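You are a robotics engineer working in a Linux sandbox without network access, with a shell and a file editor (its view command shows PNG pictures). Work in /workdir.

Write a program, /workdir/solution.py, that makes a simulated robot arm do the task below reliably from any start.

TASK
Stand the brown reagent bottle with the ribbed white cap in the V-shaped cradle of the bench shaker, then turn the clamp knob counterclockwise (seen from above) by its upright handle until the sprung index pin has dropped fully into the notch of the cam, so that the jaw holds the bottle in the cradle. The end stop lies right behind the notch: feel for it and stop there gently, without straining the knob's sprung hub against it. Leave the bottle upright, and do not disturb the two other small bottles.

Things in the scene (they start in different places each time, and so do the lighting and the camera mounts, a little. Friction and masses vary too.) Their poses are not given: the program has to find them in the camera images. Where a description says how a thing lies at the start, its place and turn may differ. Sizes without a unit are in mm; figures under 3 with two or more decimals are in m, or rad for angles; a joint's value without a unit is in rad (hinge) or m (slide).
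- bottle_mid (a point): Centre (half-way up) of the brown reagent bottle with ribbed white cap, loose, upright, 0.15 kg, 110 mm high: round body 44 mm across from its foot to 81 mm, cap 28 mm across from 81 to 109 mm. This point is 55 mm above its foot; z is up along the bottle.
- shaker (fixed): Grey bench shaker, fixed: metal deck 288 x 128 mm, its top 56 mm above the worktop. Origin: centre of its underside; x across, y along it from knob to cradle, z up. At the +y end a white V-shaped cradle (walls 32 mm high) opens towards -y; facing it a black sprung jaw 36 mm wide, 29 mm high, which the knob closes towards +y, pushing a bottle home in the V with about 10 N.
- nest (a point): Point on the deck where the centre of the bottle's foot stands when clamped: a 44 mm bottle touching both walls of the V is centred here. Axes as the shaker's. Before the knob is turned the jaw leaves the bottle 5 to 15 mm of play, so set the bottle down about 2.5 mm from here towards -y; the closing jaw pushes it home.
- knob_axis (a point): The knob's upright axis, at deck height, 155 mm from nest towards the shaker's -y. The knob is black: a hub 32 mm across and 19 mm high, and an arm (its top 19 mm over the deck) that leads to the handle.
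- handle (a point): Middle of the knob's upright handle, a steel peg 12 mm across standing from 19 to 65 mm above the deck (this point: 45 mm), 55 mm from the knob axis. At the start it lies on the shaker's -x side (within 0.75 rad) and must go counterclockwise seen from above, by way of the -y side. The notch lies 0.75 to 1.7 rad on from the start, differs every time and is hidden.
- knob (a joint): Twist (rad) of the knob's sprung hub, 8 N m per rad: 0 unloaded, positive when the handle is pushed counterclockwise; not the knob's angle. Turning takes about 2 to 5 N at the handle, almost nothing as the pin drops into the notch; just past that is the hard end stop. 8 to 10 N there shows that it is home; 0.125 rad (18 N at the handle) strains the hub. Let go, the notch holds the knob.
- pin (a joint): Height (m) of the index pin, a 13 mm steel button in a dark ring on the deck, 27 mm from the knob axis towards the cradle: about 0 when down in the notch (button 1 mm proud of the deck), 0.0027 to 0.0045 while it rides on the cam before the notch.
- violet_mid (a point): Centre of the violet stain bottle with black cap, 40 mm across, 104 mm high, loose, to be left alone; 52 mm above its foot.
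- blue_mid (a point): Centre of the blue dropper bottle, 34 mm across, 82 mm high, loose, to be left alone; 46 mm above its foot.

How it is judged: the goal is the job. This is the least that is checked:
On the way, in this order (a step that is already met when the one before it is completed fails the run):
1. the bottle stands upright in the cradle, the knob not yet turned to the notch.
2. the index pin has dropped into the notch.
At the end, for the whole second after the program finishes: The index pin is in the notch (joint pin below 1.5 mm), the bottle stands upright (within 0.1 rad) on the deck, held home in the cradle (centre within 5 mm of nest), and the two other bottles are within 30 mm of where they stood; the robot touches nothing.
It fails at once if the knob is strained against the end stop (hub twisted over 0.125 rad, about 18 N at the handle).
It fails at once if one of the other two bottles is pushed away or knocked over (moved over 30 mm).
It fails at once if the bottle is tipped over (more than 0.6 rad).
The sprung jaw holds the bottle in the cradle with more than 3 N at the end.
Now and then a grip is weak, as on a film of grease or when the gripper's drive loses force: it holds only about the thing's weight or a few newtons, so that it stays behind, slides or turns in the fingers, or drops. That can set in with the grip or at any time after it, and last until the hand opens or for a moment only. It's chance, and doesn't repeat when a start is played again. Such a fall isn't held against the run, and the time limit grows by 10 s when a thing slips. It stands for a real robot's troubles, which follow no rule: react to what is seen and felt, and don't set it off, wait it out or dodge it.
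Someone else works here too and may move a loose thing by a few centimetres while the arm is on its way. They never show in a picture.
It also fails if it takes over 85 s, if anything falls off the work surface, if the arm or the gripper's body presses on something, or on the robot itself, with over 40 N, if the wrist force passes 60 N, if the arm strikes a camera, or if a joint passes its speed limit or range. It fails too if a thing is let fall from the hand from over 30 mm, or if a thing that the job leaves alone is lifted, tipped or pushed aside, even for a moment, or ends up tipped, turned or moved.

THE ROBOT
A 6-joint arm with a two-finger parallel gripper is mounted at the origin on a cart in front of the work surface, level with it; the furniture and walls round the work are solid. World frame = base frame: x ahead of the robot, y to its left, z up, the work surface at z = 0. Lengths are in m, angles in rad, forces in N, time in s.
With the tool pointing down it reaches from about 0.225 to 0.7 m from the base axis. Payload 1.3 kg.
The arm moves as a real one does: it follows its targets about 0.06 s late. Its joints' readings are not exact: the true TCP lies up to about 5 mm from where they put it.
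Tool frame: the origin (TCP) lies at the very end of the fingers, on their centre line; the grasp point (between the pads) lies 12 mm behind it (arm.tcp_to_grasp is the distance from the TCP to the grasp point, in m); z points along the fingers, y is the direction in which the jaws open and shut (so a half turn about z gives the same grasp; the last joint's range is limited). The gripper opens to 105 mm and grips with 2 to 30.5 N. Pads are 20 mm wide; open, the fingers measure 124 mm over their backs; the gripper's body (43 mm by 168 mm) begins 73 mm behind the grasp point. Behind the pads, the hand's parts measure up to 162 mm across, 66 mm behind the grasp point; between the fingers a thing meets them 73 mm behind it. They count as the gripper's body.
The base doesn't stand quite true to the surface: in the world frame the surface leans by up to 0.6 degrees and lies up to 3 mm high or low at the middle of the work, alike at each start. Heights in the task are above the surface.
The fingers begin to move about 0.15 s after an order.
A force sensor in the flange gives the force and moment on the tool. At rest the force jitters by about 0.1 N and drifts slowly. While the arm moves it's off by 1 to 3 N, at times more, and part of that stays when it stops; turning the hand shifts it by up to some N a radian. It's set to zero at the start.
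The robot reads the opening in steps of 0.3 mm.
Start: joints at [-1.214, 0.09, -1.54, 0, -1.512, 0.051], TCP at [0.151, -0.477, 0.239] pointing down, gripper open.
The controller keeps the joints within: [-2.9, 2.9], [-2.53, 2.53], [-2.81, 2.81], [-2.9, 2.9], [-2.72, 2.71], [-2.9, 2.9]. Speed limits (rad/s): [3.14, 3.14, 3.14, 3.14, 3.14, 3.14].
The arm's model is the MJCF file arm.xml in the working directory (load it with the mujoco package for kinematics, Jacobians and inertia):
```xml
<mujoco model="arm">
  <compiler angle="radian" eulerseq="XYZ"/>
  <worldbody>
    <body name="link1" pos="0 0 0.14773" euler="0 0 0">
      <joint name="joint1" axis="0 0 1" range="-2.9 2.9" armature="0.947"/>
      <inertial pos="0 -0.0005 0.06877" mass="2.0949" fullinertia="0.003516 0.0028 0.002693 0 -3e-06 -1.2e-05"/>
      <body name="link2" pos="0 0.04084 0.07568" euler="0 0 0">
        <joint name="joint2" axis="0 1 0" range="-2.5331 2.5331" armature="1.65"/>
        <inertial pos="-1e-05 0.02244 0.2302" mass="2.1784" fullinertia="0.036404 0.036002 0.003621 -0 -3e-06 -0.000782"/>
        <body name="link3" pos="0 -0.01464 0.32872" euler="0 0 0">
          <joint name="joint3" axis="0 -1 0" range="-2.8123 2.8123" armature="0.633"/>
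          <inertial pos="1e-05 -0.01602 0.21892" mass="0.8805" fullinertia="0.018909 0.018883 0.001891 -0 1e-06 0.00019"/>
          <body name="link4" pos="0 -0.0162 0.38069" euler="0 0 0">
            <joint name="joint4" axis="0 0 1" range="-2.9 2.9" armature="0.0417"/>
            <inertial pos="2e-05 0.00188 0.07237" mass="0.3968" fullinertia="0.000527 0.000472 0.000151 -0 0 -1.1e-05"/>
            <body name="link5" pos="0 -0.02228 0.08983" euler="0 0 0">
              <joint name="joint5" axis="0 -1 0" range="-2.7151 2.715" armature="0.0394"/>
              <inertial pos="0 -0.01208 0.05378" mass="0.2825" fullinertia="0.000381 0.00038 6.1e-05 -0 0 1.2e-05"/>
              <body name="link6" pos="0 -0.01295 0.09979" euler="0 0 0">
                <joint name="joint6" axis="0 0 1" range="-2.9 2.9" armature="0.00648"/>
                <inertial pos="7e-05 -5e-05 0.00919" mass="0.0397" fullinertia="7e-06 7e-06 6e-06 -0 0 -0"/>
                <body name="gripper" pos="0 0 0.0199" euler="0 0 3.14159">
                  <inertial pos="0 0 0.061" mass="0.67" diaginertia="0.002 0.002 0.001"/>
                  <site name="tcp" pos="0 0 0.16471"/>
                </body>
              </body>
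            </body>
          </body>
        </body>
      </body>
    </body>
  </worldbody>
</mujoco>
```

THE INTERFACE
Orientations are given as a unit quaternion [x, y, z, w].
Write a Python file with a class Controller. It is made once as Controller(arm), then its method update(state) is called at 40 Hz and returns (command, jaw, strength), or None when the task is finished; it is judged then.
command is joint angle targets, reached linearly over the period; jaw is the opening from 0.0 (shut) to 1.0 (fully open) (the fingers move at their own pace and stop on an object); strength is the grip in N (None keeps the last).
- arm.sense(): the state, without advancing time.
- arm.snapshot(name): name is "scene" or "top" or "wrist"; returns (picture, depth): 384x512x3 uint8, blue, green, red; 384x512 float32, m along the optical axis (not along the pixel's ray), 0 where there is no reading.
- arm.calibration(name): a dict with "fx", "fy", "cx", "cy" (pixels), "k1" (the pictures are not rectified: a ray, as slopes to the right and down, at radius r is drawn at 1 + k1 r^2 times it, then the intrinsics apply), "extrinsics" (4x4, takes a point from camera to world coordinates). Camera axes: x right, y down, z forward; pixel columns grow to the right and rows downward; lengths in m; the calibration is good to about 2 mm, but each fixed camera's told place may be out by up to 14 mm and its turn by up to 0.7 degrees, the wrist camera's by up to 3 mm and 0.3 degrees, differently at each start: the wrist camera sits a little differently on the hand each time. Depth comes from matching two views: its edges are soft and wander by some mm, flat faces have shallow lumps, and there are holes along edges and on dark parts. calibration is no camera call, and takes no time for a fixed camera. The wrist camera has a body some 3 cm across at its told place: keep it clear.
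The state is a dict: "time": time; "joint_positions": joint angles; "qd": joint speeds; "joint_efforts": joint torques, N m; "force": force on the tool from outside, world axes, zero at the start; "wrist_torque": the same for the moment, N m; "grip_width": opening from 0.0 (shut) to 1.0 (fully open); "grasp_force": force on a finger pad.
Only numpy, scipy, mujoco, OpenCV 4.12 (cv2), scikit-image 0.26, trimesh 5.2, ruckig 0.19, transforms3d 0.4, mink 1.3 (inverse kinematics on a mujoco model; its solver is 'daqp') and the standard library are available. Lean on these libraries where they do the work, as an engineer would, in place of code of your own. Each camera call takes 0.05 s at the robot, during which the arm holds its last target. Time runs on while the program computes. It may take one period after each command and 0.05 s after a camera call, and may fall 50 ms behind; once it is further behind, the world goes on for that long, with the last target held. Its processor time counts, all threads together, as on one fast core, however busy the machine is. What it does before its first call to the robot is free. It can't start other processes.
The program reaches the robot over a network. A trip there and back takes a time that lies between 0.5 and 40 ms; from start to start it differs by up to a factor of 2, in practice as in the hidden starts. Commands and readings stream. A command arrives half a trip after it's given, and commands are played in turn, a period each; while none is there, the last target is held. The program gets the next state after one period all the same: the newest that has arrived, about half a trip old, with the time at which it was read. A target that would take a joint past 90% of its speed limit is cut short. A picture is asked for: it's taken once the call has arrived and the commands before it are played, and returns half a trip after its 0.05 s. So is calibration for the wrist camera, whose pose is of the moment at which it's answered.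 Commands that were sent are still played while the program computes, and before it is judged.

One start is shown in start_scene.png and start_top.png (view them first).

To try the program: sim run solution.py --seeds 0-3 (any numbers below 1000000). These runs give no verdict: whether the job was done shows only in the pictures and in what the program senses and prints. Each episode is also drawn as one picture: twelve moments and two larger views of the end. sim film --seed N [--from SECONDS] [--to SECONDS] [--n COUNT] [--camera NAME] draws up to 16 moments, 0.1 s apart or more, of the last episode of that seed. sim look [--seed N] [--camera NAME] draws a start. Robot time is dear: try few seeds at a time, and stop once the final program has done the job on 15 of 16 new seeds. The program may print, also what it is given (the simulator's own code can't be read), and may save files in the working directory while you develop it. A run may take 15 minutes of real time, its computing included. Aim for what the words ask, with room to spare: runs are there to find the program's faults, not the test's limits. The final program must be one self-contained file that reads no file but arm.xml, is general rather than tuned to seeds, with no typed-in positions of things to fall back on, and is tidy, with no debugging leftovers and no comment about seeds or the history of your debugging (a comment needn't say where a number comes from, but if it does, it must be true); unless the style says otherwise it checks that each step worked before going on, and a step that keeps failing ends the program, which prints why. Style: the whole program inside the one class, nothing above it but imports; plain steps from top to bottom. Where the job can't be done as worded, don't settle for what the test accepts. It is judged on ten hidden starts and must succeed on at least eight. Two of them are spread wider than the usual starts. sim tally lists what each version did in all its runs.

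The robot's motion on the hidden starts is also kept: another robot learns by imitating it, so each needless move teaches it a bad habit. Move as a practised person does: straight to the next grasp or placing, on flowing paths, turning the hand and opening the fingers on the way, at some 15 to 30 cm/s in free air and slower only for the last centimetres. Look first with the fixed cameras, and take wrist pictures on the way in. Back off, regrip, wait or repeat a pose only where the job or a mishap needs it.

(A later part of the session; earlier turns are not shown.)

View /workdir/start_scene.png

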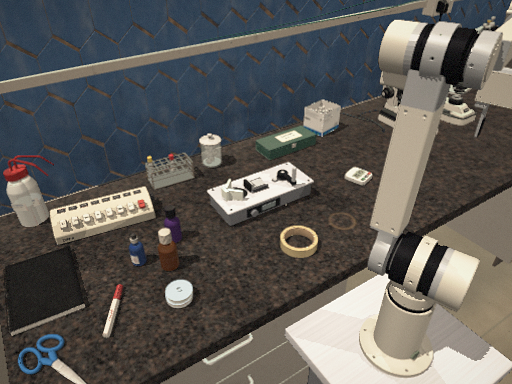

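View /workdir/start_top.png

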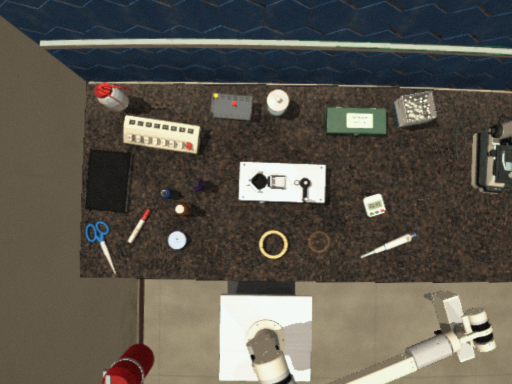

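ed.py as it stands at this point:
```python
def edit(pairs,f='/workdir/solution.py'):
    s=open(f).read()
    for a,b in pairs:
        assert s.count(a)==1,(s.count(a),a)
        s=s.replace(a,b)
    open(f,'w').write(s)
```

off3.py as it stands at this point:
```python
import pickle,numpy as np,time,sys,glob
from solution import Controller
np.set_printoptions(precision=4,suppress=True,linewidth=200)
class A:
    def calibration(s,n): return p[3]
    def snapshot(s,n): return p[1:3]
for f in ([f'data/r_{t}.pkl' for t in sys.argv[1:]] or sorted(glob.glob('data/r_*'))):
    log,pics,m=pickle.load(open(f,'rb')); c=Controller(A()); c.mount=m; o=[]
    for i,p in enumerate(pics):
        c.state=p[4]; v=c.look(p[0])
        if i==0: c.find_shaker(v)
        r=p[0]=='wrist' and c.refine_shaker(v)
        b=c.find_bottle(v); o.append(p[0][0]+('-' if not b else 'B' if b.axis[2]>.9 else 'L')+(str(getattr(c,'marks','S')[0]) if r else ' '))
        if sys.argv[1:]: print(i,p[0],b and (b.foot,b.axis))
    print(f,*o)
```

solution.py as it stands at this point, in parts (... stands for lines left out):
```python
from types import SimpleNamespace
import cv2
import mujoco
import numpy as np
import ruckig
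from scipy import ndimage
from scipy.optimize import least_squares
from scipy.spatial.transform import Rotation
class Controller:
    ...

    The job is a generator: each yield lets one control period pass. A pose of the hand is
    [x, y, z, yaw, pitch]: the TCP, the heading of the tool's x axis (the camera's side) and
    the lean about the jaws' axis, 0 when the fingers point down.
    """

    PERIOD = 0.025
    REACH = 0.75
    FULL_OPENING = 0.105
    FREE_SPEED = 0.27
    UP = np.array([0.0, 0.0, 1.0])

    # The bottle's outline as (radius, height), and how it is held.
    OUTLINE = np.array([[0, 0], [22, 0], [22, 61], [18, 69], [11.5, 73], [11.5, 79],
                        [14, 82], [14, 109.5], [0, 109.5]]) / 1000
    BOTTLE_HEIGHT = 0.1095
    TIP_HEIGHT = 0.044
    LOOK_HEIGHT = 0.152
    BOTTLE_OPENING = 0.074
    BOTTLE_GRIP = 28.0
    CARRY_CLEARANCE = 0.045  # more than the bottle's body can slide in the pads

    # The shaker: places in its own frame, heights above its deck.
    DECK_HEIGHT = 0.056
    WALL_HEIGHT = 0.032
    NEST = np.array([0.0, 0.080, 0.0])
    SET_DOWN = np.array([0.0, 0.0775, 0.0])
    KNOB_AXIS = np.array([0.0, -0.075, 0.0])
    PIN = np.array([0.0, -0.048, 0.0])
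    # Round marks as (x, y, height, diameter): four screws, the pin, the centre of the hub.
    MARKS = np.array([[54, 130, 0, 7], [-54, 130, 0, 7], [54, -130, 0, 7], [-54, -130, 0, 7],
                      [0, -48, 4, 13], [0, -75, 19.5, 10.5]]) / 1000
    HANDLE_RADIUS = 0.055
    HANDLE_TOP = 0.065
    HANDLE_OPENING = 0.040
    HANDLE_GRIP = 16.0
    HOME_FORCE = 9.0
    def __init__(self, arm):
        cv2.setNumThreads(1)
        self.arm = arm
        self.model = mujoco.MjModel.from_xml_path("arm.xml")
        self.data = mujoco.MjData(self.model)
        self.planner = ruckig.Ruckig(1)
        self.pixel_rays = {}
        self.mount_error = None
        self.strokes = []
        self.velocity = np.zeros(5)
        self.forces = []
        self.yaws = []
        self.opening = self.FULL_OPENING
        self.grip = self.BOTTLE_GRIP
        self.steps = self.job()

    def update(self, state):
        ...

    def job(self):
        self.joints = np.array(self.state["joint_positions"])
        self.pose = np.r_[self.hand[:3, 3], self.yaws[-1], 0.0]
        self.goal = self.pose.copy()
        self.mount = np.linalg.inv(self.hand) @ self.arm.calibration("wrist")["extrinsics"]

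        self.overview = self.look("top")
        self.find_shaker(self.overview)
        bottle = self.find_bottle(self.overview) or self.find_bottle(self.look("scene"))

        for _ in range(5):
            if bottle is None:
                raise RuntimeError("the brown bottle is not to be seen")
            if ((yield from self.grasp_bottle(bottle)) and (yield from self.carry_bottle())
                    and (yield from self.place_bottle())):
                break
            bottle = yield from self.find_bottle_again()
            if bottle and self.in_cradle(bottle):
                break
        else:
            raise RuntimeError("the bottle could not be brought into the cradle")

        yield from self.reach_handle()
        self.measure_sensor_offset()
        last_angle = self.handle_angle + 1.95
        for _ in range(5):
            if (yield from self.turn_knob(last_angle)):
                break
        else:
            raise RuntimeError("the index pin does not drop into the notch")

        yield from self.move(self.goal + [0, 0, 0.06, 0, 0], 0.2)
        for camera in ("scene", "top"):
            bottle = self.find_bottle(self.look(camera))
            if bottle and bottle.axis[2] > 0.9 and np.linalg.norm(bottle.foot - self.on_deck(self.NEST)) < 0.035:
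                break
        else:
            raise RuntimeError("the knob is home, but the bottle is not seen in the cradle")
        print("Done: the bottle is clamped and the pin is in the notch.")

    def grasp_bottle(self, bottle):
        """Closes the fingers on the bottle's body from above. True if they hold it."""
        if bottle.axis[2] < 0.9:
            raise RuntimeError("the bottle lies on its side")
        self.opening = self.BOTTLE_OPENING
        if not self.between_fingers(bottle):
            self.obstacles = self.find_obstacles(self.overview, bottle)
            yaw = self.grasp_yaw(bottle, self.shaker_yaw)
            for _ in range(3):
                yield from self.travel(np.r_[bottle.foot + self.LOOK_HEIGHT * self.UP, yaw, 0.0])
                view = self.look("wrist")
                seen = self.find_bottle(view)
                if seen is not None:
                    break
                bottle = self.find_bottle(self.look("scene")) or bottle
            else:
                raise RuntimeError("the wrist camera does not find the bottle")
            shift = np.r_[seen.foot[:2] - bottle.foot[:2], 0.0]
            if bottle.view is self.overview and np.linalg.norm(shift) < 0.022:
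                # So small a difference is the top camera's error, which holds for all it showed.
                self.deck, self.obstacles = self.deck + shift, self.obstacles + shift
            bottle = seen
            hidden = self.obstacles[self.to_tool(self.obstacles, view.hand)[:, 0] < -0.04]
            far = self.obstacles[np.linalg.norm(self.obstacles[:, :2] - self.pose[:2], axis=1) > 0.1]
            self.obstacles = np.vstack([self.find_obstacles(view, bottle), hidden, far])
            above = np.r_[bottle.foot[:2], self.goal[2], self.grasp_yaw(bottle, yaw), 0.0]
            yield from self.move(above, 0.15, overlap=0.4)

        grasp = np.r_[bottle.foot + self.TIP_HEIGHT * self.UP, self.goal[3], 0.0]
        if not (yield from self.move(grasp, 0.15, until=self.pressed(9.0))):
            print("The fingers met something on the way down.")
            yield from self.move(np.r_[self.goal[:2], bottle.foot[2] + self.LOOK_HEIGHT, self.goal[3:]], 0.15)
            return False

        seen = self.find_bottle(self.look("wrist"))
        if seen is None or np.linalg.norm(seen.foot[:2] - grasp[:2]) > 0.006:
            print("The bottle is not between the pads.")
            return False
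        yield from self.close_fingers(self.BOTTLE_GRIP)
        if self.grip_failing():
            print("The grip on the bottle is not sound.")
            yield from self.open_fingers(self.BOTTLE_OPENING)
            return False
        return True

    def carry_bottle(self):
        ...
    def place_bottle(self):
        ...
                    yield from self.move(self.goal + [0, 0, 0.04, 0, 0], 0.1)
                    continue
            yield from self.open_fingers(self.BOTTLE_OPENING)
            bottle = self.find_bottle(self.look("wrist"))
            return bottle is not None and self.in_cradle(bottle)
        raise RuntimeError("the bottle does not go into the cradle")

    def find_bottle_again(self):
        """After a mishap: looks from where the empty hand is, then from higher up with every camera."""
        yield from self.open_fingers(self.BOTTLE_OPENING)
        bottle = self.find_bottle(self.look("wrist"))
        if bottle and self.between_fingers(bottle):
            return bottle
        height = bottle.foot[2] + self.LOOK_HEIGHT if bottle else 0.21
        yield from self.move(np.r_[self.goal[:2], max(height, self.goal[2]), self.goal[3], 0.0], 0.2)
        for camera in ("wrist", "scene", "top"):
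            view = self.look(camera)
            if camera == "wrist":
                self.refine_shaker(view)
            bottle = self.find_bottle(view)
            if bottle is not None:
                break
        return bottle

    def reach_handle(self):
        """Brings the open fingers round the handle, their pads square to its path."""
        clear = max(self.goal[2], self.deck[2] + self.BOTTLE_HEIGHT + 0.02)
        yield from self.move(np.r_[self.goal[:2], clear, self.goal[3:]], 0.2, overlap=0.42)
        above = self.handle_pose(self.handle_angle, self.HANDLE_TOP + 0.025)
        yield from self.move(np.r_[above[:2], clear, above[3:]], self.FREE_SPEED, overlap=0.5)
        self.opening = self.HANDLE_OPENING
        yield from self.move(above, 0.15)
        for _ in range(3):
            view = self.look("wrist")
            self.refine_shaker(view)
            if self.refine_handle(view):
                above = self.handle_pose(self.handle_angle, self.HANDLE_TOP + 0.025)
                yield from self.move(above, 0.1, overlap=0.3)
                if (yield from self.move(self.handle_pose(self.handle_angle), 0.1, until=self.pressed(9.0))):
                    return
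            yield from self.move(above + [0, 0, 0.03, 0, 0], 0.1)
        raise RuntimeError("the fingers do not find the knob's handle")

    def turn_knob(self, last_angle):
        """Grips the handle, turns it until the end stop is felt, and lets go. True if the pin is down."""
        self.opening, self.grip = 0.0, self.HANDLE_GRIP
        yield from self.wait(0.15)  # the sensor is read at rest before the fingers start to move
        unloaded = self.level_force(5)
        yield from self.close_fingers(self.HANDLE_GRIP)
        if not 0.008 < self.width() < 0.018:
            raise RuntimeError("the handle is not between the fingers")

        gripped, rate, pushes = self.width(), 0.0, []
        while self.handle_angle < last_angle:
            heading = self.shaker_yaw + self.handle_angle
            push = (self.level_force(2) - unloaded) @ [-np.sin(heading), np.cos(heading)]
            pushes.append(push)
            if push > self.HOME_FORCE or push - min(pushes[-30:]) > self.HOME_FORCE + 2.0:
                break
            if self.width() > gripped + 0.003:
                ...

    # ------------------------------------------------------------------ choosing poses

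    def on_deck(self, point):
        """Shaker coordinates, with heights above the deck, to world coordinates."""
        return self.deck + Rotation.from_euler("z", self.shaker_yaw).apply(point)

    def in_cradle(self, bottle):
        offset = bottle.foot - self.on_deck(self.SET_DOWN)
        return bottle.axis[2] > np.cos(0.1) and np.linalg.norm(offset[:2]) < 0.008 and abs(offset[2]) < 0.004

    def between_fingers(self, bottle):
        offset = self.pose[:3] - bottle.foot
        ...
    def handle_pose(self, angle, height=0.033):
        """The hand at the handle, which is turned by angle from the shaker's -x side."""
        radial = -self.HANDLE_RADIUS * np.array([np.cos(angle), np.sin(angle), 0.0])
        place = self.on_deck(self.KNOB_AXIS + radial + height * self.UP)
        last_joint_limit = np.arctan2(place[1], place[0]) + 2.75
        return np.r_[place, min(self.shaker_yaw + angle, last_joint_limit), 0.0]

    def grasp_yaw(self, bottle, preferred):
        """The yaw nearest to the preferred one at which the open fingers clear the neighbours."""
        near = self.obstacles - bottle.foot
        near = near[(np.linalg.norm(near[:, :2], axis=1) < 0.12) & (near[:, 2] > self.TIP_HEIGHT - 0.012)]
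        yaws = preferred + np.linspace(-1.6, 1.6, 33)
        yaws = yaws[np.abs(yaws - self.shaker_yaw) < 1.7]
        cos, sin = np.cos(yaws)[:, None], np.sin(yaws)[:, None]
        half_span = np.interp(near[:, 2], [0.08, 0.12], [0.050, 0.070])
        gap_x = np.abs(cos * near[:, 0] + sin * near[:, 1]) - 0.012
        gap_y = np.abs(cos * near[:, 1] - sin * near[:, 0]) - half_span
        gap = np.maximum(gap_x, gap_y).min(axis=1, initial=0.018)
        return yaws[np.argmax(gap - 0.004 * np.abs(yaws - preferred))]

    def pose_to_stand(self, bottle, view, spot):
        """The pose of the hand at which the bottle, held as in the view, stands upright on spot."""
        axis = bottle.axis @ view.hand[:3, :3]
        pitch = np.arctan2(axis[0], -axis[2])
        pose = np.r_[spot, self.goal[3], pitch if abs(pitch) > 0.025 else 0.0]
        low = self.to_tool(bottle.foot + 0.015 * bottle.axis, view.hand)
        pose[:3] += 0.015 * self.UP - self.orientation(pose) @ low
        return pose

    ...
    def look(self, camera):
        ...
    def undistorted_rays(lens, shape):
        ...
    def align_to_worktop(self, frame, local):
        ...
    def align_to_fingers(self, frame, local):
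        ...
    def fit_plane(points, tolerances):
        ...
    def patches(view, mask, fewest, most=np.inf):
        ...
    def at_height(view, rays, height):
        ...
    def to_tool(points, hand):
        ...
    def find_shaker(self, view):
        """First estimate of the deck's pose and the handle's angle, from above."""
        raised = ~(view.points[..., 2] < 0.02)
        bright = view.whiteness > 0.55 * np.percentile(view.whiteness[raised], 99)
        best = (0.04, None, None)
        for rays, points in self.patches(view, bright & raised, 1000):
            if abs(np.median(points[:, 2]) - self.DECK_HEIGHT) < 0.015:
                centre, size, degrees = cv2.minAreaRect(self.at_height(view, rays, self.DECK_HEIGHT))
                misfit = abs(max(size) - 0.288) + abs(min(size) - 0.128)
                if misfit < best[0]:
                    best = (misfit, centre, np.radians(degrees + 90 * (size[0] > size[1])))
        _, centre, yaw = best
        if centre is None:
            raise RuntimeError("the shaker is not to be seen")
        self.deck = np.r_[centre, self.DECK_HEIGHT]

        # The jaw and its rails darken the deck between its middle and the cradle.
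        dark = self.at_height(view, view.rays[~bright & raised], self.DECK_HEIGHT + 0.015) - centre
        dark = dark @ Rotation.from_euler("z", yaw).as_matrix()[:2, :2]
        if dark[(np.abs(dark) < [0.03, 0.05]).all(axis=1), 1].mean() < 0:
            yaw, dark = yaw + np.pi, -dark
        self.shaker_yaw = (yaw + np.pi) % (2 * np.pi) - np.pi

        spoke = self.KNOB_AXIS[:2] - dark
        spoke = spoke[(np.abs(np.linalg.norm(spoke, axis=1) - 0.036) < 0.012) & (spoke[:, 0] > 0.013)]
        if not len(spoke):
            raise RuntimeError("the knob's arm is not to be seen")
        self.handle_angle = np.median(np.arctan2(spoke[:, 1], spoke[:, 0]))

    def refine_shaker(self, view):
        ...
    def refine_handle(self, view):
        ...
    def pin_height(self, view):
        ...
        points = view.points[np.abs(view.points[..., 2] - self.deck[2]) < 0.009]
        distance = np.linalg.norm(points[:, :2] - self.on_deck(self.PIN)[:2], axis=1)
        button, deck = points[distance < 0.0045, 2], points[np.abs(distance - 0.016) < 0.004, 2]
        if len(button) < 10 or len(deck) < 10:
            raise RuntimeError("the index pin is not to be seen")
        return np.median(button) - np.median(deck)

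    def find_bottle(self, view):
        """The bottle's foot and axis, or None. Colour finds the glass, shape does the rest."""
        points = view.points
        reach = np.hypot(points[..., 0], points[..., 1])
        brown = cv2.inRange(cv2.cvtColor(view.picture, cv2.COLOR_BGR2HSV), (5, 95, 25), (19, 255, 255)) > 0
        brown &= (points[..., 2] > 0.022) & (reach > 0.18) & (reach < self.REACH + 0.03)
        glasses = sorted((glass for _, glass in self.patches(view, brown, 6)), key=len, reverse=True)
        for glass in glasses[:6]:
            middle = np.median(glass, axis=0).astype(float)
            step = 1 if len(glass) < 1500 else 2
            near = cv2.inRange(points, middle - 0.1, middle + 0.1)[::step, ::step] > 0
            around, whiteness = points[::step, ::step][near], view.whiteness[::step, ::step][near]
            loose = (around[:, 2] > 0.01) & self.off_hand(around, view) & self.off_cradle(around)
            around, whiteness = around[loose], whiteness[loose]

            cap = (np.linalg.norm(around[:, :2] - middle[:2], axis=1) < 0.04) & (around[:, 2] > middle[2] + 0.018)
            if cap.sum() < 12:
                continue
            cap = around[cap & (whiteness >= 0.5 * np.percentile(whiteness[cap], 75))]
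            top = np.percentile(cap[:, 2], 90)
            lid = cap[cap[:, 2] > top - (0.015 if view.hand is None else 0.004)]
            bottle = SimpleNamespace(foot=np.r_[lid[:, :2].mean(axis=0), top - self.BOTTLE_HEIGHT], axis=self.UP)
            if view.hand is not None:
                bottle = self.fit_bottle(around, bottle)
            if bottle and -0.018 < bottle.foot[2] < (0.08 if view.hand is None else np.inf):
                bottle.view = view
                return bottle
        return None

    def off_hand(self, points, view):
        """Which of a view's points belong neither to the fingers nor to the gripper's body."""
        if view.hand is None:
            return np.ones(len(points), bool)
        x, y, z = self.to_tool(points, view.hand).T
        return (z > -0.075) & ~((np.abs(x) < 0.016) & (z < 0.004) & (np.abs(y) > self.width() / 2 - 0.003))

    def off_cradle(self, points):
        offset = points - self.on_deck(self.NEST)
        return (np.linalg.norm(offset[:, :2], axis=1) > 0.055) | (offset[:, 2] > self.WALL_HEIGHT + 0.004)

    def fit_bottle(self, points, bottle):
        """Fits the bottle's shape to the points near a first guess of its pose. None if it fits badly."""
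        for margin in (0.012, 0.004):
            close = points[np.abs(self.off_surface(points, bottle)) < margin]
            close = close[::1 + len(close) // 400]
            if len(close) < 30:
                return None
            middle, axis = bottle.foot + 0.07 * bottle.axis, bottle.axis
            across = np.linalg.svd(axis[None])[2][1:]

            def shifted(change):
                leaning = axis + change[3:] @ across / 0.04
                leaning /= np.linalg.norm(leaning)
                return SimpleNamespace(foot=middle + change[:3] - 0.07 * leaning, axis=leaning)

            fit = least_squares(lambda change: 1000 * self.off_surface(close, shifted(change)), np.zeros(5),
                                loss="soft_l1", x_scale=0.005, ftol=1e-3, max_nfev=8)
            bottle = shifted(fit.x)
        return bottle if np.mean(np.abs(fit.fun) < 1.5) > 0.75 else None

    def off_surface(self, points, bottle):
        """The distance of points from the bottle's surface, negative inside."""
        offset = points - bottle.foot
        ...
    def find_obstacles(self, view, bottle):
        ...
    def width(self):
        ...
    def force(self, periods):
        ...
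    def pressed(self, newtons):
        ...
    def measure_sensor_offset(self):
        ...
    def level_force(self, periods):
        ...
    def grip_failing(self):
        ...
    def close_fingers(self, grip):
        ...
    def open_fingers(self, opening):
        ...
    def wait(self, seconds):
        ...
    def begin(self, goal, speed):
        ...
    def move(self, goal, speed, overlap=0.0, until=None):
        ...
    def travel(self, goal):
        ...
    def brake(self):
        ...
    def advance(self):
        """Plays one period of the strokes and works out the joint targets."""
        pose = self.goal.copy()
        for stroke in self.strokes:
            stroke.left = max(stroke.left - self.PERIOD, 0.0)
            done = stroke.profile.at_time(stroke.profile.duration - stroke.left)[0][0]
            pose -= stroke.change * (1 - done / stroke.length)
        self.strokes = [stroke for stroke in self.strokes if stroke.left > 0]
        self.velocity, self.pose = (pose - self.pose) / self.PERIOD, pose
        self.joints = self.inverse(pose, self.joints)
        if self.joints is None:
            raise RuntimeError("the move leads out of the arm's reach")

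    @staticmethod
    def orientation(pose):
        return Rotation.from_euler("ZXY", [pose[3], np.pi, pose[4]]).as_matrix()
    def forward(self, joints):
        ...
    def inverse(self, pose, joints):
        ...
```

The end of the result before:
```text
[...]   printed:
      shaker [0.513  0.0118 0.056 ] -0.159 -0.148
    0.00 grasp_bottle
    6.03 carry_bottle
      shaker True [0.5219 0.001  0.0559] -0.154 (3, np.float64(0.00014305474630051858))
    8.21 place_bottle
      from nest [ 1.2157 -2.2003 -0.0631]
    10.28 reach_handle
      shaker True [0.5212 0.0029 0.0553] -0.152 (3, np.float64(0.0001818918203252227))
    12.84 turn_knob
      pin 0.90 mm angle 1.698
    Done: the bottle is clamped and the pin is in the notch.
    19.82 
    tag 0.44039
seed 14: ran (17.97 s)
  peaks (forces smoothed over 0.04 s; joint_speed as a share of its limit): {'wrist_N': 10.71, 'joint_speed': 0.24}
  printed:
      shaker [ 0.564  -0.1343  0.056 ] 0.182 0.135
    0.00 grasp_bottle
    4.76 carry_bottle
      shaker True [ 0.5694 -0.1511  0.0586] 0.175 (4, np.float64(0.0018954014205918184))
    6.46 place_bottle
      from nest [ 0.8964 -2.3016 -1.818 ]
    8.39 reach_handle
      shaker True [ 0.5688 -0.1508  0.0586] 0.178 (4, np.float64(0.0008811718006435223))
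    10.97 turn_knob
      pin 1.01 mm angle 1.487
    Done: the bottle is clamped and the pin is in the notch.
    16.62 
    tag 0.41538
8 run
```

```bash
cd /workdir; python3 - <<'E'
from ed import edit
s=open('solution.py').read()
def sub(s,a,b,new): i=s.index(a); j=s.index(b,i); return s[:i]+new+s[j:]
s=sub(s,'        self.overview = self.look("top")','        yield from self.reach_handle()','''        overview = self.look("top")
        self.find_shaker(overview)
        bottle = self.find_standing_bottle(overview) or self.find_standing_bottle(self.look("scene"))
        if bottle is None:
            raise RuntimeError("the brown bottle is not to be seen")
        self.obstacles = self.find_obstacles(overview, bottle)

        expected = bottle.foot
        bottle = yield from self.approach_bottle(bottle)
        self.first_spot = bottle.foot
        if np.linalg.norm(bottle.foot[:2] - expected[:2]) < 0.02:
            # So small a difference is most likely the top camera's error, which the shaker shares.
            self.deck[:2] += bottle.foot[:2] - expected[:2]

        for _ in range(7):
            if bottle.axis[2] < 0.97:
                yield from self.stand_bottle_up(bottle)
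            elif ((yield from self.grasp_bottle(bottle)) and (yield from self.carry_bottle())
                  and (yield from self.place_bottle())):
                break
            bottle = yield from self.find_bottle_again()
            if self.in_cradle(bottle):
                break
        else:
            raise RuntimeError("the bottle could not be brought into the cradle")

''')
s=sub(s,'    def grasp_bottle(','        grasp = np.r_[bottle.foot + self.TIP','''    def approach_bottle(self, bottle):
        """Goes to just above the bottle and looks again, as it or its neighbours may have been moved."""
        self.opening = self.BOTTLE_OPENING
        for attempt in range(3):
            middle = bottle.foot + 0.055 * bottle.axis
            height = max(bottle.foot[2], 0.0) + self.LOOK_HEIGHT + 0.02 * attempt
            yield from self.travel(np.r_[middle[:2], height, self.grasp_yaw(bottle, self.shaker_yaw), 0.0])
            view = self.look("wrist")
            seen = self.find_bottle(view)
            if seen is not None:
                known = self.to_tool(self.obstacles, view.hand)
                out_of_view = (known[:, 0] < -0.04) | (np.linalg.norm(known[:, :2], axis=1) > 0.1)
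                self.obstacles = np.vstack([self.find_obstacles(view, seen), self.obstacles[out_of_view]])
                return seen
            bottle = self.find_bottle(self.look("scene")) or self.find_bottle(self.look("top")) or bottle
        raise RuntimeError("the wrist camera does not find the bottle")

    def grasp_bottle(self, bottle):
        """Closes the fingers on the standing bottle's body from above. True if they hold it."""
        if not self.between_fingers(bottle):
            above = np.r_[bottle.foot[:2], self.goal[2], self.grasp_yaw(bottle, self.goal[3]), 0.0]
            yield from self.move(above, 0.15, overlap=0.35)
''')
s=sub(s,'    def find_bottle_again(','    def reach_handle','''    def find_bottle_again(self):
        """After a mishap: finds the bottle and, unless it stands between the fingers, gets above it."""
        yield from self.open_fingers(self.BOTTLE_OPENING)
        bottle = self.find_standing_bottle(self.look("wrist"))
        if bottle and self.between_fingers(bottle):
            return bottle
        height = (bottle.foot[2] if bottle else self.DECK_HEIGHT) + self.LOOK_HEIGHT
        yield from self.move(np.r_[self.goal[:2], max(height, self.goal[2]), self.goal[3:]], 0.2)

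        # A bottle that fell may still be rocking or rolling: look until it is at rest.
        before = None
        for _ in range(10):
            view = self.look("wrist")
            bottle = (self.find_bottle(view) or self.find_bottle(self.look("scene"))
                      or self.find_bottle(self.look("top")))
            if bottle and before and np.linalg.norm(bottle.foot - before.foot) < 0.003:
                break
            before = bottle
            yield from self.wait(0.2)
        if bottle is None:
            raise RuntimeError("the bottle is lost from sight")
        self.refine_shaker(view)
        return bottle if self.in_cradle(bottle) else (yield from self.approach_bottle(bottle))

    def stand_bottle_up(self, bottle):
        """Takes the fallen bottle with the hand leaning one way and stands it with it leaning the other."""
        print("The bottle has fallen over: standing it up.")
        for over, grasp, turned, stand, straight in self.ways_to_stand(bottle):
            if self.can_follow([over, grasp, over, turned, stand, straight]):
                break
        else:
            raise RuntimeError("the fallen bottle lies where the hand cannot stand it up")
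        yield from self.move(over, 0.2, overlap=0.2)
        if (yield from self.move(grasp, 0.1, until=self.pressed(12.0))):
            yield from self.close_fingers(self.BOTTLE_GRIP)
        if self.grip_failing():
            yield from self.open_fingers(self.BOTTLE_OPENING)
        yield from self.move(over, 0.15, overlap=0.3)
        if abs(self.width() - 0.044) > 0.004:
            yield from self.move(np.r_[over[:4], 0.0], 0.2)
            return
        yield from self.move(turned, 0.2, overlap=0.2)
        yield from self.move(stand + [0, 0, 0.025, 0, 0], 0.15, overlap=0.2)
        yield from self.move(stand - [0, 0, 0.01, 0, 0], 0.04, until=self.pressed(4.0))
        yield from self.open_fingers(self.BOTTLE_OPENING)
        yield from self.move(straight, 0.1)

''')
s=sub(s,'    def grasp_yaw(','    def pose_to_stand','''    def clearance(self, pose):
        """The gap between the open hand at a pose and the things around it, counted up to 18 mm."""
        near = self.obstacles[np.linalg.norm(self.obstacles[:, :2] - pose[:2], axis=1) < 0.11 + 0.25 * abs(pose[4])]
        local = (near - pose[:3]) @ self.orientation(pose)
        return min((np.abs(local - box[:3]) - box[3:]).max(axis=1).min(initial=0.018) for box in self.HAND_BOXES)

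    def grasp_yaw(self, bottle, preferred):
        """The yaw nearest to the preferred one at which the open fingers clear the neighbours."""
        best_yaw, best_score = preferred, -np.inf
        for turn in sorted(np.linspace(-1.6, 1.6, 17), key=abs):
            if best_score >= 0.018 - 0.004 * abs(turn):
                break
            pose = np.r_[bottle.foot + self.TIP_HEIGHT * self.UP, preferred + turn, 0.0]
            score = self.clearance(pose) - 0.004 * abs(turn)
            if score > best_score and abs(pose[3] - np.arctan2(pose[1], pose[0])) < 2.7:
                best_yaw, best_score = pose[3], score
        return best_yaw

    def ways_to_stand(self, bottle):
        """Poses that take the fallen bottle and stand it on the worktop clear of other things, easiest first."""
        held = bottle.foot + 0.05 * bottle.axis
        heading, rise = np.arctan2(bottle.axis[1], bottle.axis[0]), np.arcsin(bottle.axis[2])
        spots = [self.first_spot]
        if held[2] < 0.03:
            spots.insert(0, held - 0.022 * self.UP)

        def holding(point, yaw, pitch):
            pose = np.r_[point, yaw, pitch]
            pose[:3] += self.arm.tcp_to_grasp * self.orientation(pose)[:, 2]
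            return pose

        def clear(pose):
            return all(self.clearance(pose + [0, 0, lift, 0, 0]) > 0.004 for lift in (0.0, 0.04))

        for slant in (0.8, 0.55, 0.95, 0.3):
            for side, half_turns in sorted(((1, 0), (-1, 1), (-1, -1), (1, 2), (1, -2)),
                                           key=lambda way: abs(heading + way[1] * np.pi - self.goal[3])):
                yaw, lean = heading + half_turns * np.pi, max(slant - rise / 2, 0.0)
                grasp = holding(held, yaw, -side * lean)
                if abs(yaw) > 3.6 or not clear(grasp):
                    continue
                over = np.r_[grasp[:2], max(0.17, held[2] + 0.1), grasp[3:]]
                if not self.can_follow([over, grasp]):
                    continue
                for spot in spots:
                    for turn in (0.0, 0.6, -0.6, 1.2, -1.2, 1.8, -1.8):
                        stand = holding(spot + 0.05 * self.UP, yaw + turn, side * (np.pi / 2 - rise - lean))
                        straight = np.r_[spot + self.TIP_HEIGHT * self.UP, yaw + turn, 0.0]
                        if clear(straight) and clear(stand):
                            yield over, grasp, np.r_[stand[:2], over[2], stand[3:]], stand, straight

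    def can_follow(self, poses):
        """Whether the arm can pass through the poses within its ranges and with its wrist bent."""
        joints = self.joints
        for start, end in zip([self.goal] + poses, poses):
            for pose in np.linspace(start, end, 3 + int(np.abs(end - start).max() / 0.2)):
                joints = self.inverse(pose, joints)
                if joints is None or joints[4] > -0.25 or joints[2] > -0.3:
                    return False
        return True

''')
s=sub(s,'    def find_bottle(self','    def off_hand','''    def find_bottle(self, view):
        """The bottle's foot and axis, or None. Colour finds the glass, shape does the rest."""
        return self.find_standing_bottle(view) or self.find_fallen_bottle(view)

    def brown_things(self, view, saturation):
        """For the largest brown patches within reach: their points, the points around and their whiteness."""
        points = view.points
        reach = np.hypot(points[..., 0], points[..., 1])
        brown = cv2.inRange(cv2.cvtColor(view.picture, cv2.COLOR_BGR2HSV), (5, saturation, 25), (19, 255, 255)) > 0
        brown &= (points[..., 2] > 0.022) & (reach > 0.18) & (reach < self.REACH)
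        for glass in sorted((glass for _, glass in self.patches(view, brown, 6)), key=len, reverse=True)[:5]:
            middle = np.median(glass, axis=0).astype(float)
            step = 1 if len(glass) < 1500 else 2
            near = cv2.inRange(points, middle - 0.1, middle + 0.1)[::step, ::step] > 0
            around, whiteness = points[::step, ::step][near], view.whiteness[::step, ::step][near]
            loose = (around[:, 2] > 0.01) & self.off_hand(around, view) & self.off_shaker(around)
            yield glass, around[loose], whiteness[loose]

    def find_standing_bottle(self, view):
        """Looks for brown glass with a cap above it, on the worktop, on the deck or in the hand."""
        for glass, around, whiteness in self.brown_things(view, 95):
            middle = np.median(glass, axis=0)
            cap = (np.linalg.norm(around[:, :2] - middle[:2], axis=1) < 0.04) & (around[:, 2] > middle[2] + 0.018)
            if cap.sum() < 12:
                continue
            cap = around[cap & (whiteness >= 0.5 * np.percentile(whiteness[cap], 75))]
            top = np.percentile(cap[:, 2], 90)
            lid = cap[cap[:, 2] > top - (0.015 if view.hand is None else 0.004)]
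            bottle = SimpleNamespace(foot=np.r_[lid[:, :2].mean(axis=0), top - self.BOTTLE_HEIGHT], axis=self.UP)
            if view.hand is not None:
                bottle = self.fit_bottle(around, bottle)
            if bottle and bottle.axis[2] > 0.8:
                gap = bottle.foot[2] - self.DECK_HEIGHT * self.over_deck(bottle.foot)
                if gap > -0.018 and (gap < 0.018 or view.hand is not None):
                    return bottle
        return None

    def find_fallen_bottle(self, view):
        """Tries the bottle's shape in all directions round the largest patch of brown glass."""
        glass, around, _ = next(self.brown_things(view, 135), ([], [], []))
        if len(glass) < 15 or len(around) < 50:
            return None
        middle = np.median(glass, axis=0)
        sample = np.vstack([glass[::1 + len(glass) // 60], around[::1 + len(around) // 200]])
        guesses = []
        for heading in np.arange(24) * np.pi / 12:
            for rise in (0.0, -0.3, 0.3, 0.6, 0.9) if middle[2] > 0.05 else (0.0,):
                axis = np.array([np.cos(heading) * np.cos(rise), np.sin(heading) * np.cos(rise), np.sin(rise)])
                inward = np.cross(axis, np.cross(middle - view.origin, axis))
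                centre = middle + 0.018 * inward / np.linalg.norm(inward)
                guesses += [SimpleNamespace(foot=centre - along * axis, axis=axis) for along in (0.015, 0.035, 0.06)]
        guesses.sort(key=lambda guess: np.minimum(np.abs(self.off_surface(sample, guess)), 0.012).sum())
        if view.hand is None:
            return guesses[0]
        fits = [fit for guess in guesses[:4] if (fit := self.fit_bottle(around, guess, (0.015, 0.008, 0.004)))]
        return max(fits, key=lambda fit: (np.abs(self.off_surface(sample, fit)) < 0.002).sum(), default=None)

''')
s=sub(s,'    def off_cradle(','    def fit_bottle','''    def off_shaker(self, points):
        """Which points belong neither to the deck nor to the cradle and its jaw."""
        offset = points - self.on_deck(self.NEST)
        height = np.where(np.linalg.norm(offset[:, :2], axis=1) < 0.055, self.WALL_HEIGHT, 0.0)
        return ~self.over_deck(points) | (offset[:, 2] > height + 0.004)

''')
open('solution.py','w').write(s)
edit([
('''    def in_cradle(''','''    def over_deck(self, points):
        local = (points - self.deck) @ Rotation.from_euler("z", self.shaker_yaw).as_matrix()
        return (np.abs(local[..., :2]) < self.DECK_SIZE / 2).all(axis=-1)

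    def in_cradle('''),
('''    DECK_HEIGHT = 0.056
''','''    DECK_SIZE = np.array([0.128, 0.288])
    DECK_HEIGHT = 0.056
'''),
('abs(max(size) - 0.288) + abs(min(size) - 0.128)','np.abs(np.sort(size) - self.DECK_SIZE).sum()'),
('def fit_bottle(self, points, bottle):','def fit_bottle(self, points, bottle, margins=(0.012, 0.004)):'),
('for margin in (0.012, 0.004):','for margin in margins:'),
('''        return bottle if np.mean(np.abs(fit.fun) < 1.5) > 0.75 else None''','''        on_surface = close[np.abs(fit.fun) < 1.5]
        if len(on_surface) < 0.75 * len(close):
            return None
        low, high = np.percentile((on_surface - bottle.foot) @ bottle.axis, [5, 95])
        return bottle if high - low > 0.035 else None'''),
('    REACH = 0.75\n','    REACH = 0.78\n'),
('''    UP = np.array([0.0, 0.0, 1.0])
''','''    UP = np.array([0.0, 0.0, 1.0])
    # The open hand as boxes (centre, half size) in the tool frame: pads, fingers, body, camera, wrist.
    HAND_BOXES = np.array([[0, 0, -18, 12, 50, 20], [0, 0, -58, 13, 62, 20], [0, 0, -122, 22, 84, 44],
                           [65, 0, -145, 20, 22, 20], [0, 0, -250, 50, 50, 85]]) / 1000
'''),
('''        seen = self.find_bottle(self.look("wrist"))
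        if seen is None or''','''        seen = self.find_standing_bottle(self.look("wrist"))
        if seen is None or'''),
('''            bottle = self.find_bottle(self.look(camera))
            if bottle and bottle.axis[2] > 0.9 and np''','''            bottle = self.find_standing_bottle(self.look(camera))
            if bottle and np'''),
('''        pose = self.goal.copy()
        for stroke in self.strokes:
            stroke.left = max(stroke.left - self.PERIOD, 0.0)''','''        pose = self.goal.copy()
        for stroke in self.strokes:
            stroke.left = max(stroke.left - self.pace * self.PERIOD, 0.0)'''),
('''        self.joints = self.inverse(pose, self.joints)
        if self.joints is None:
            raise RuntimeError("the move leads out of the arm's reach")
''','''        joints = self.inverse(pose, self.joints)
        if joints is None:
            raise RuntimeError("the move leads out of the arm's reach")
        fastest = np.abs(joints - self.joints).max() / self.PERIOD
        self.pace = min(1.0, self.pace + 0.05, self.pace * self.JOINT_SPEED / max(fastest, 1e-6))
        self.joints = joints
'''),
('''and works out the joint targets."""''','''and works out the joint targets; slows if a joint runs fast."""'''),
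('''        self.strokes = []
        self.velocity''','''        self.strokes = []
        self.pace = 1.0
        self.velocity'''),
('''    FREE_SPEED = 0.27
''','''    FREE_SPEED = 0.27
    JOINT_SPEED = 1.7
'''),
])
edit([("def __init__(s,a,c): s.a=a; s.c=c","def __init__(s,a,c): s.a=a; s.c=c; s.tcp_to_grasp=a.tcp_to_grasp"),
("""    def find_bottle(self,v):
        t=_tm.process_time(); b=super().find_bottle(v)""","""    def find_fallen_bottle(self,v):
        b=super().find_fallen_bottle(v); print('  fallen',v.hand is not None,b and (b.foot,b.axis)); return b
    def find_standing_bottle(self,v):
        t=_tm.process_time(); b=super().find_standing_bottle(v)"""),
("""        if r is None: self.save()
""","""        if r is None: self.save()
        elif INJECT:
            u=(self.pics[0][3]['extrinsics'][0,3]*1e5)%1
            if ph==INJECT[0] and not hasattr(self,'t0'): self.t0=s['time']+INJECT[1]+u*(INJECT[2]-INJECT[1]); print('  inject at %.2f'%self.t0)
            if 0<=s['time']-getattr(self,'t0',1e9)<INJECT[3] and self.opening==0: r=(r[0],INJECT[4]/105,INJECT[5] or r[2])
""")],'wrap.txt')
E
cat > go.sh <<'E'
cd /workdir; cat solution.py wrap.txt > dev.py; echo "INJECT=${2:-None}" >> dev.py; sim run dev.py --seeds $1 > out.txt;  grep -v "bottle (\|bottle None\|handle True\|^ *[0-9.]* move\|printed" out.txt | sed 's/np.float64//; s/(forces smoothed.*limit)//'
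E
python3 off3.py; sh go.sh 20-23 "('carry_bottle',0.7,1.5,0.5,60,None)"
```

```text
data/r_0.41337.pkl tB  wB  wB  wB  wB  wB3 wB2 w-4 w-3 sB 
data/r_0.41538.pkl tB  wB2 wB  wB4 wB3 w-4 w-2 sB 
data/r_0.41668.pkl tB  wB  wB  wB3 wB3 wB3 w-2 sB 
data/r_0.41703.pkl tB  wB  wB  wB3 wB3 w-4 w-2 sB 
data/r_0.41934.pkl tB  wB  wB  wB4 wB3 w-4 w-3 sB 
data/r_0.42089.pkl tB  wB2 wB  wB  wB  wB3 wB2 w-4 w-3 sB 
data/r_0.42914.pkl tB  wB  wB  wB4 wB2 w-4 w-3 sB 
data/r_0.42987.pkl tB  wB  wB  wB4 wB3 w-5 w-2 sB 
data/r_0.43537.pkl tB  wB  wB  wB  wB  wB4 wB3 w-4 w-3 sB 
data/r_0.43605.pkl tB  wB  wB  wB4 wB3 w-4 w- 
data/r_0.43992.pkl tB  wB  wB  wB3 wB3 w-4 w-2 sB 
data/r_0.44039.pkl tB  wB  wB  wB3 wB3 w-3 w-3 sB 
data/r_0.44349.pkl tB  wB  wB  wB3 wB2 w-3 w-2 sB 
data/r_0.44612.pkl tB  wB  wB  wB3 wB2 w-4 w-3
seed 20: ran (13.72 s, 0.14 s of it while the program computed)
  peaks : {'wrist_N': 2.79, 'joint_speed': 0.47}; upsets: ['reagent_amber was moved 26 mm at 3.0 s']
      shaker [ 0.518  -0.0935  0.056 ] -0.001 -0.439
    0.00 approach_bottle
    3.75 grasp_bottle
    6.28 carry_bottle
      inject at 7.68
      fallen True None
      shaker True [ 0.5234 -0.0947  0.0575] -0.009 (2, (0.0005625760303981743))
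    8.48 place_bottle
      fallen True None
      shaker True [ 0.5237 -0.0946  0.0576] -0.009 (5, (0.0009260347639078004))
    9.03 find_bottle_again
      fallen True (array([0.525 , 0.1666, 0.0223]), array([-0.0489,  0.9988, -0.0008]))
      fallen True (array([0.5218, 0.2367, 0.0214]), array([ 0.0501, -0.9984,  0.0272]))
      fallen True (array([0.5254, 0.1665, 0.0222]), array([-0.0596,  0.9982,  0.0075]))
      fallen True (array([0.525 , 0.1664, 0.0222]), array([-0.038 ,  0.9993,  0.0049]))
      shaker True [ 0.5237 -0.0946  0.0577] -0.008 (5, (0.0012142624740695788))
      from nest [ -0.8846 181.0588 -35.4169]
      fallen True (array([0.5269, 0.1663, 0.0225]), array([-0.0601,  0.9982, -0.0093]))
      from nest [  1.0405 180.9391 -35.187 ]
    The bottle has fallen over: standing it up.
    Stopped: the fallen bottle lies where the hand cannot stand it up
    12.28 
    tag 0.44688
seed 21: ran (33.57 s, 0.08 s of it while the program computed)
  peaks : {'wrist_N': 11.06, 'joint_speed': 0.48}
      shaker [ 0.6005 -0.0379  0.056 ] -0.252 0.357
    0.00 approach_bottle
    3.30 grasp_bottle
    5.46 carry_bottle
      inject at 6.50
    The bottle's body slid out of the pads.
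    7.66 find_bottle_again
      fallen True (array([0.4419, 0.05  , 0.0211]), array([ 0.6241, -0.7813,  0.0069]))
      fallen True (array([0.4415, 0.0503, 0.0209]), array([ 0.6319, -0.775 ,  0.0119]))
      shaker True [ 0.609  -0.0446  0.0562] -0.246 (5, (0.0005004979798132786))
      from nest [-185.5928  -28.8031  -35.2891]
      fallen True (array([0.4422, 0.0503, 0.0204]), array([ 0.6413, -0.7673,  0.0026]))
      from nest [-184.8632  -28.6454  -35.8304]
    The bottle has fallen over: standing it up.
    10.09 stand_bottle_up
      from nest [-146.7264  -56.3387  -56.7526]
    19.66 grasp_bottle
    20.43 carry_bottle
      shaker True [ 0.6089 -0.0443  0.0564] -0.247 (4, (0.0007170593945362057))
    22.03 place_bottle
      from nest [ 0.9901 -2.5843 -0.5194]
    23.97 reach_handle
      shaker True [ 0.6086 -0.0428  0.0557] -0.246 (4, (0.00026810540892450524))
    26.62 turn_knob
      pin 1.06 mm angle 1.708
    Done: the bottle is clamped and the pin is in the notch.
    32.23 
    tag 0.43892
seed 22: ran (41.68 s, 0.28 s of it while the program computed)
  peaks : {'wrist_N': 10.17, 'joint_speed': 0.56}
      shaker [ 0.5189 -0.1513  0.056 ] 0.054 0.276
    0.00 approach_bottle
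    3.55 grasp_bottle
    5.18 carry_bottle
      inject at 6.48
    The bottle's body slid out of the pads.
    7.58 find_bottle_again
      fallen True (array([0.5259, 0.0944, 0.0191]), array([ 0.9669, -0.255 ,  0.0006]))
      fallen True (array([0.5258, 0.0948, 0.0192]), array([ 0.9666, -0.2562, -0.0015]))
      shaker True [ 0.5381 -0.1489  0.0547] 0.065 (6, (0.0008621921181097683))
      from nest [  3.6118 163.9127 -35.5399]
      fallen True (array([0.5268, 0.0937, 0.0193]), array([ 0.9659, -0.2589,  0.005 ]))
      from nest [  4.5082 162.728  -35.4587]
    The bottle has fallen over: standing it up.
    10.14 stand_bottle_up
      13.65 weak True 7.8 N 43.9 mm
      13.90 weak False 0.0 N 13.8 mm
    15.60 find_bottle_again
      fallen True (array([0.5293, 0.0941, 0.0196]), array([ 0.9586, -0.2847, -0.002 ]))
      fallen True (array([0.5291, 0.0943, 0.0194]), array([ 0.9592, -0.2827,  0.0002]))
      shaker True [ 0.5389 -0.1502  0.0552] 0.065 (2, (6.920006924650206e-05))
      from nest [  6.1141 164.5574 -35.7302]
      fallen True (array([0.5293, 0.0937, 0.0191]), array([ 0.9612, -0.2758,  0.0096]))
      from nest [  6.2513 163.9457 -36.09  ]
    The bottle has fallen over: standing it up.
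    17.88 stand_bottle_up
      from nest [ 51.4071 148.2359 -57.0457]
    27.23 grasp_bottle
    27.99 carry_bottle
      shaker True [ 0.5379 -0.1489  0.0549] 0.065 (4, (0.0008307479231743456))
    29.67 place_bottle
      from nest [ 1.6121 -2.7603 -0.4711]
    31.69 reach_handle
      shaker True [ 0.5374 -0.1472  0.0548] 0.066 (4, (0.0004644127583051078))
    34.27 turn_knob
      pin 0.87 mm angle 1.712
    Done: the bottle is clamped and the pin is in the notch.
    40.33 
    tag 0.43723
seed 23: ran (36.58 s, 0.21 s of it while the program computed)
  peaks : {'wrist_N': 10.97, 'joint_speed': 0.46}; upsets: ['reagent_amber was moved 27 mm at 3.4 s']
      shaker [ 0.6256 -0.1158  0.056 ] -0.248 0.399
    0.00 approach_bottle
    4.22 grasp_bottle
    6.01 carry_bottle
      inject at 6.96
    The bottle's body slid out of the pads.
    8.16 find_bottle_again
      fallen True None
      fallen False (array([0.4305, 0.2979, 0.0241]), array([0.5  , 0.866, 0.   ]))
      fallen True None
      fallen False (array([0.4673, 0.3607, 0.0237]), array([-0.5  , -0.866,  0.   ]))
      fallen True None
      fallen False (array([0.4308, 0.2982, 0.0239]), array([0.5  , 0.866, 0.   ]))
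      fallen True None
      fallen False (array([0.4404, 0.2985, 0.0237]), array([0.2588, 0.9659, 0.    ]))
      fallen True None
      fallen False (array([0.4398, 0.2959, 0.0247]), array([0.2588, 0.9659, 0.    ]))
      shaker True [ 0.6378 -0.1113  0.0581] -0.238 (2, (9.614084750680068e-05))
      from nest [-288.2865  269.1004  -33.4558]
      fallen True (array([0.443 , 0.2889, 0.0215]), array([ 0.3048,  0.9523, -0.0168]))
      from nest [-283.4691  263.0508  -36.6589]
    The bottle has fallen over: standing it up.
    12.23 stand_bottle_up
      from nest [-278.5513  311.9505  -58.4179]
    22.06 grasp_bottle
    22.79 carry_bottle
      shaker True [ 0.6379 -0.1102  0.0582] -0.236 (4, (0.00022175043486935556))
    25.34 place_bottle
      from nest [ 0.9229 -2.2432 -0.2513]
    27.27 reach_handle
      shaker True [ 0.638  -0.1091  0.0575] -0.234 (4, (0.00036549853344912533))
    29.93 turn_knob
      pin 0.87 mm angle 1.624
    Done: the bottle is clamped and the pin is in the notch.
    35.23 
    tag 0.42239
seed 20 drawn, picture: /workdir/pics/film_30_20.png
seed 21 drawn, picture: /workdir/pics/film_30_21.png
seed 22 drawn, picture: /workdir/pics/film_30_22.png
seed 23 drawn, picture: /workdir/pics/film_30_23.png
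4 run
```

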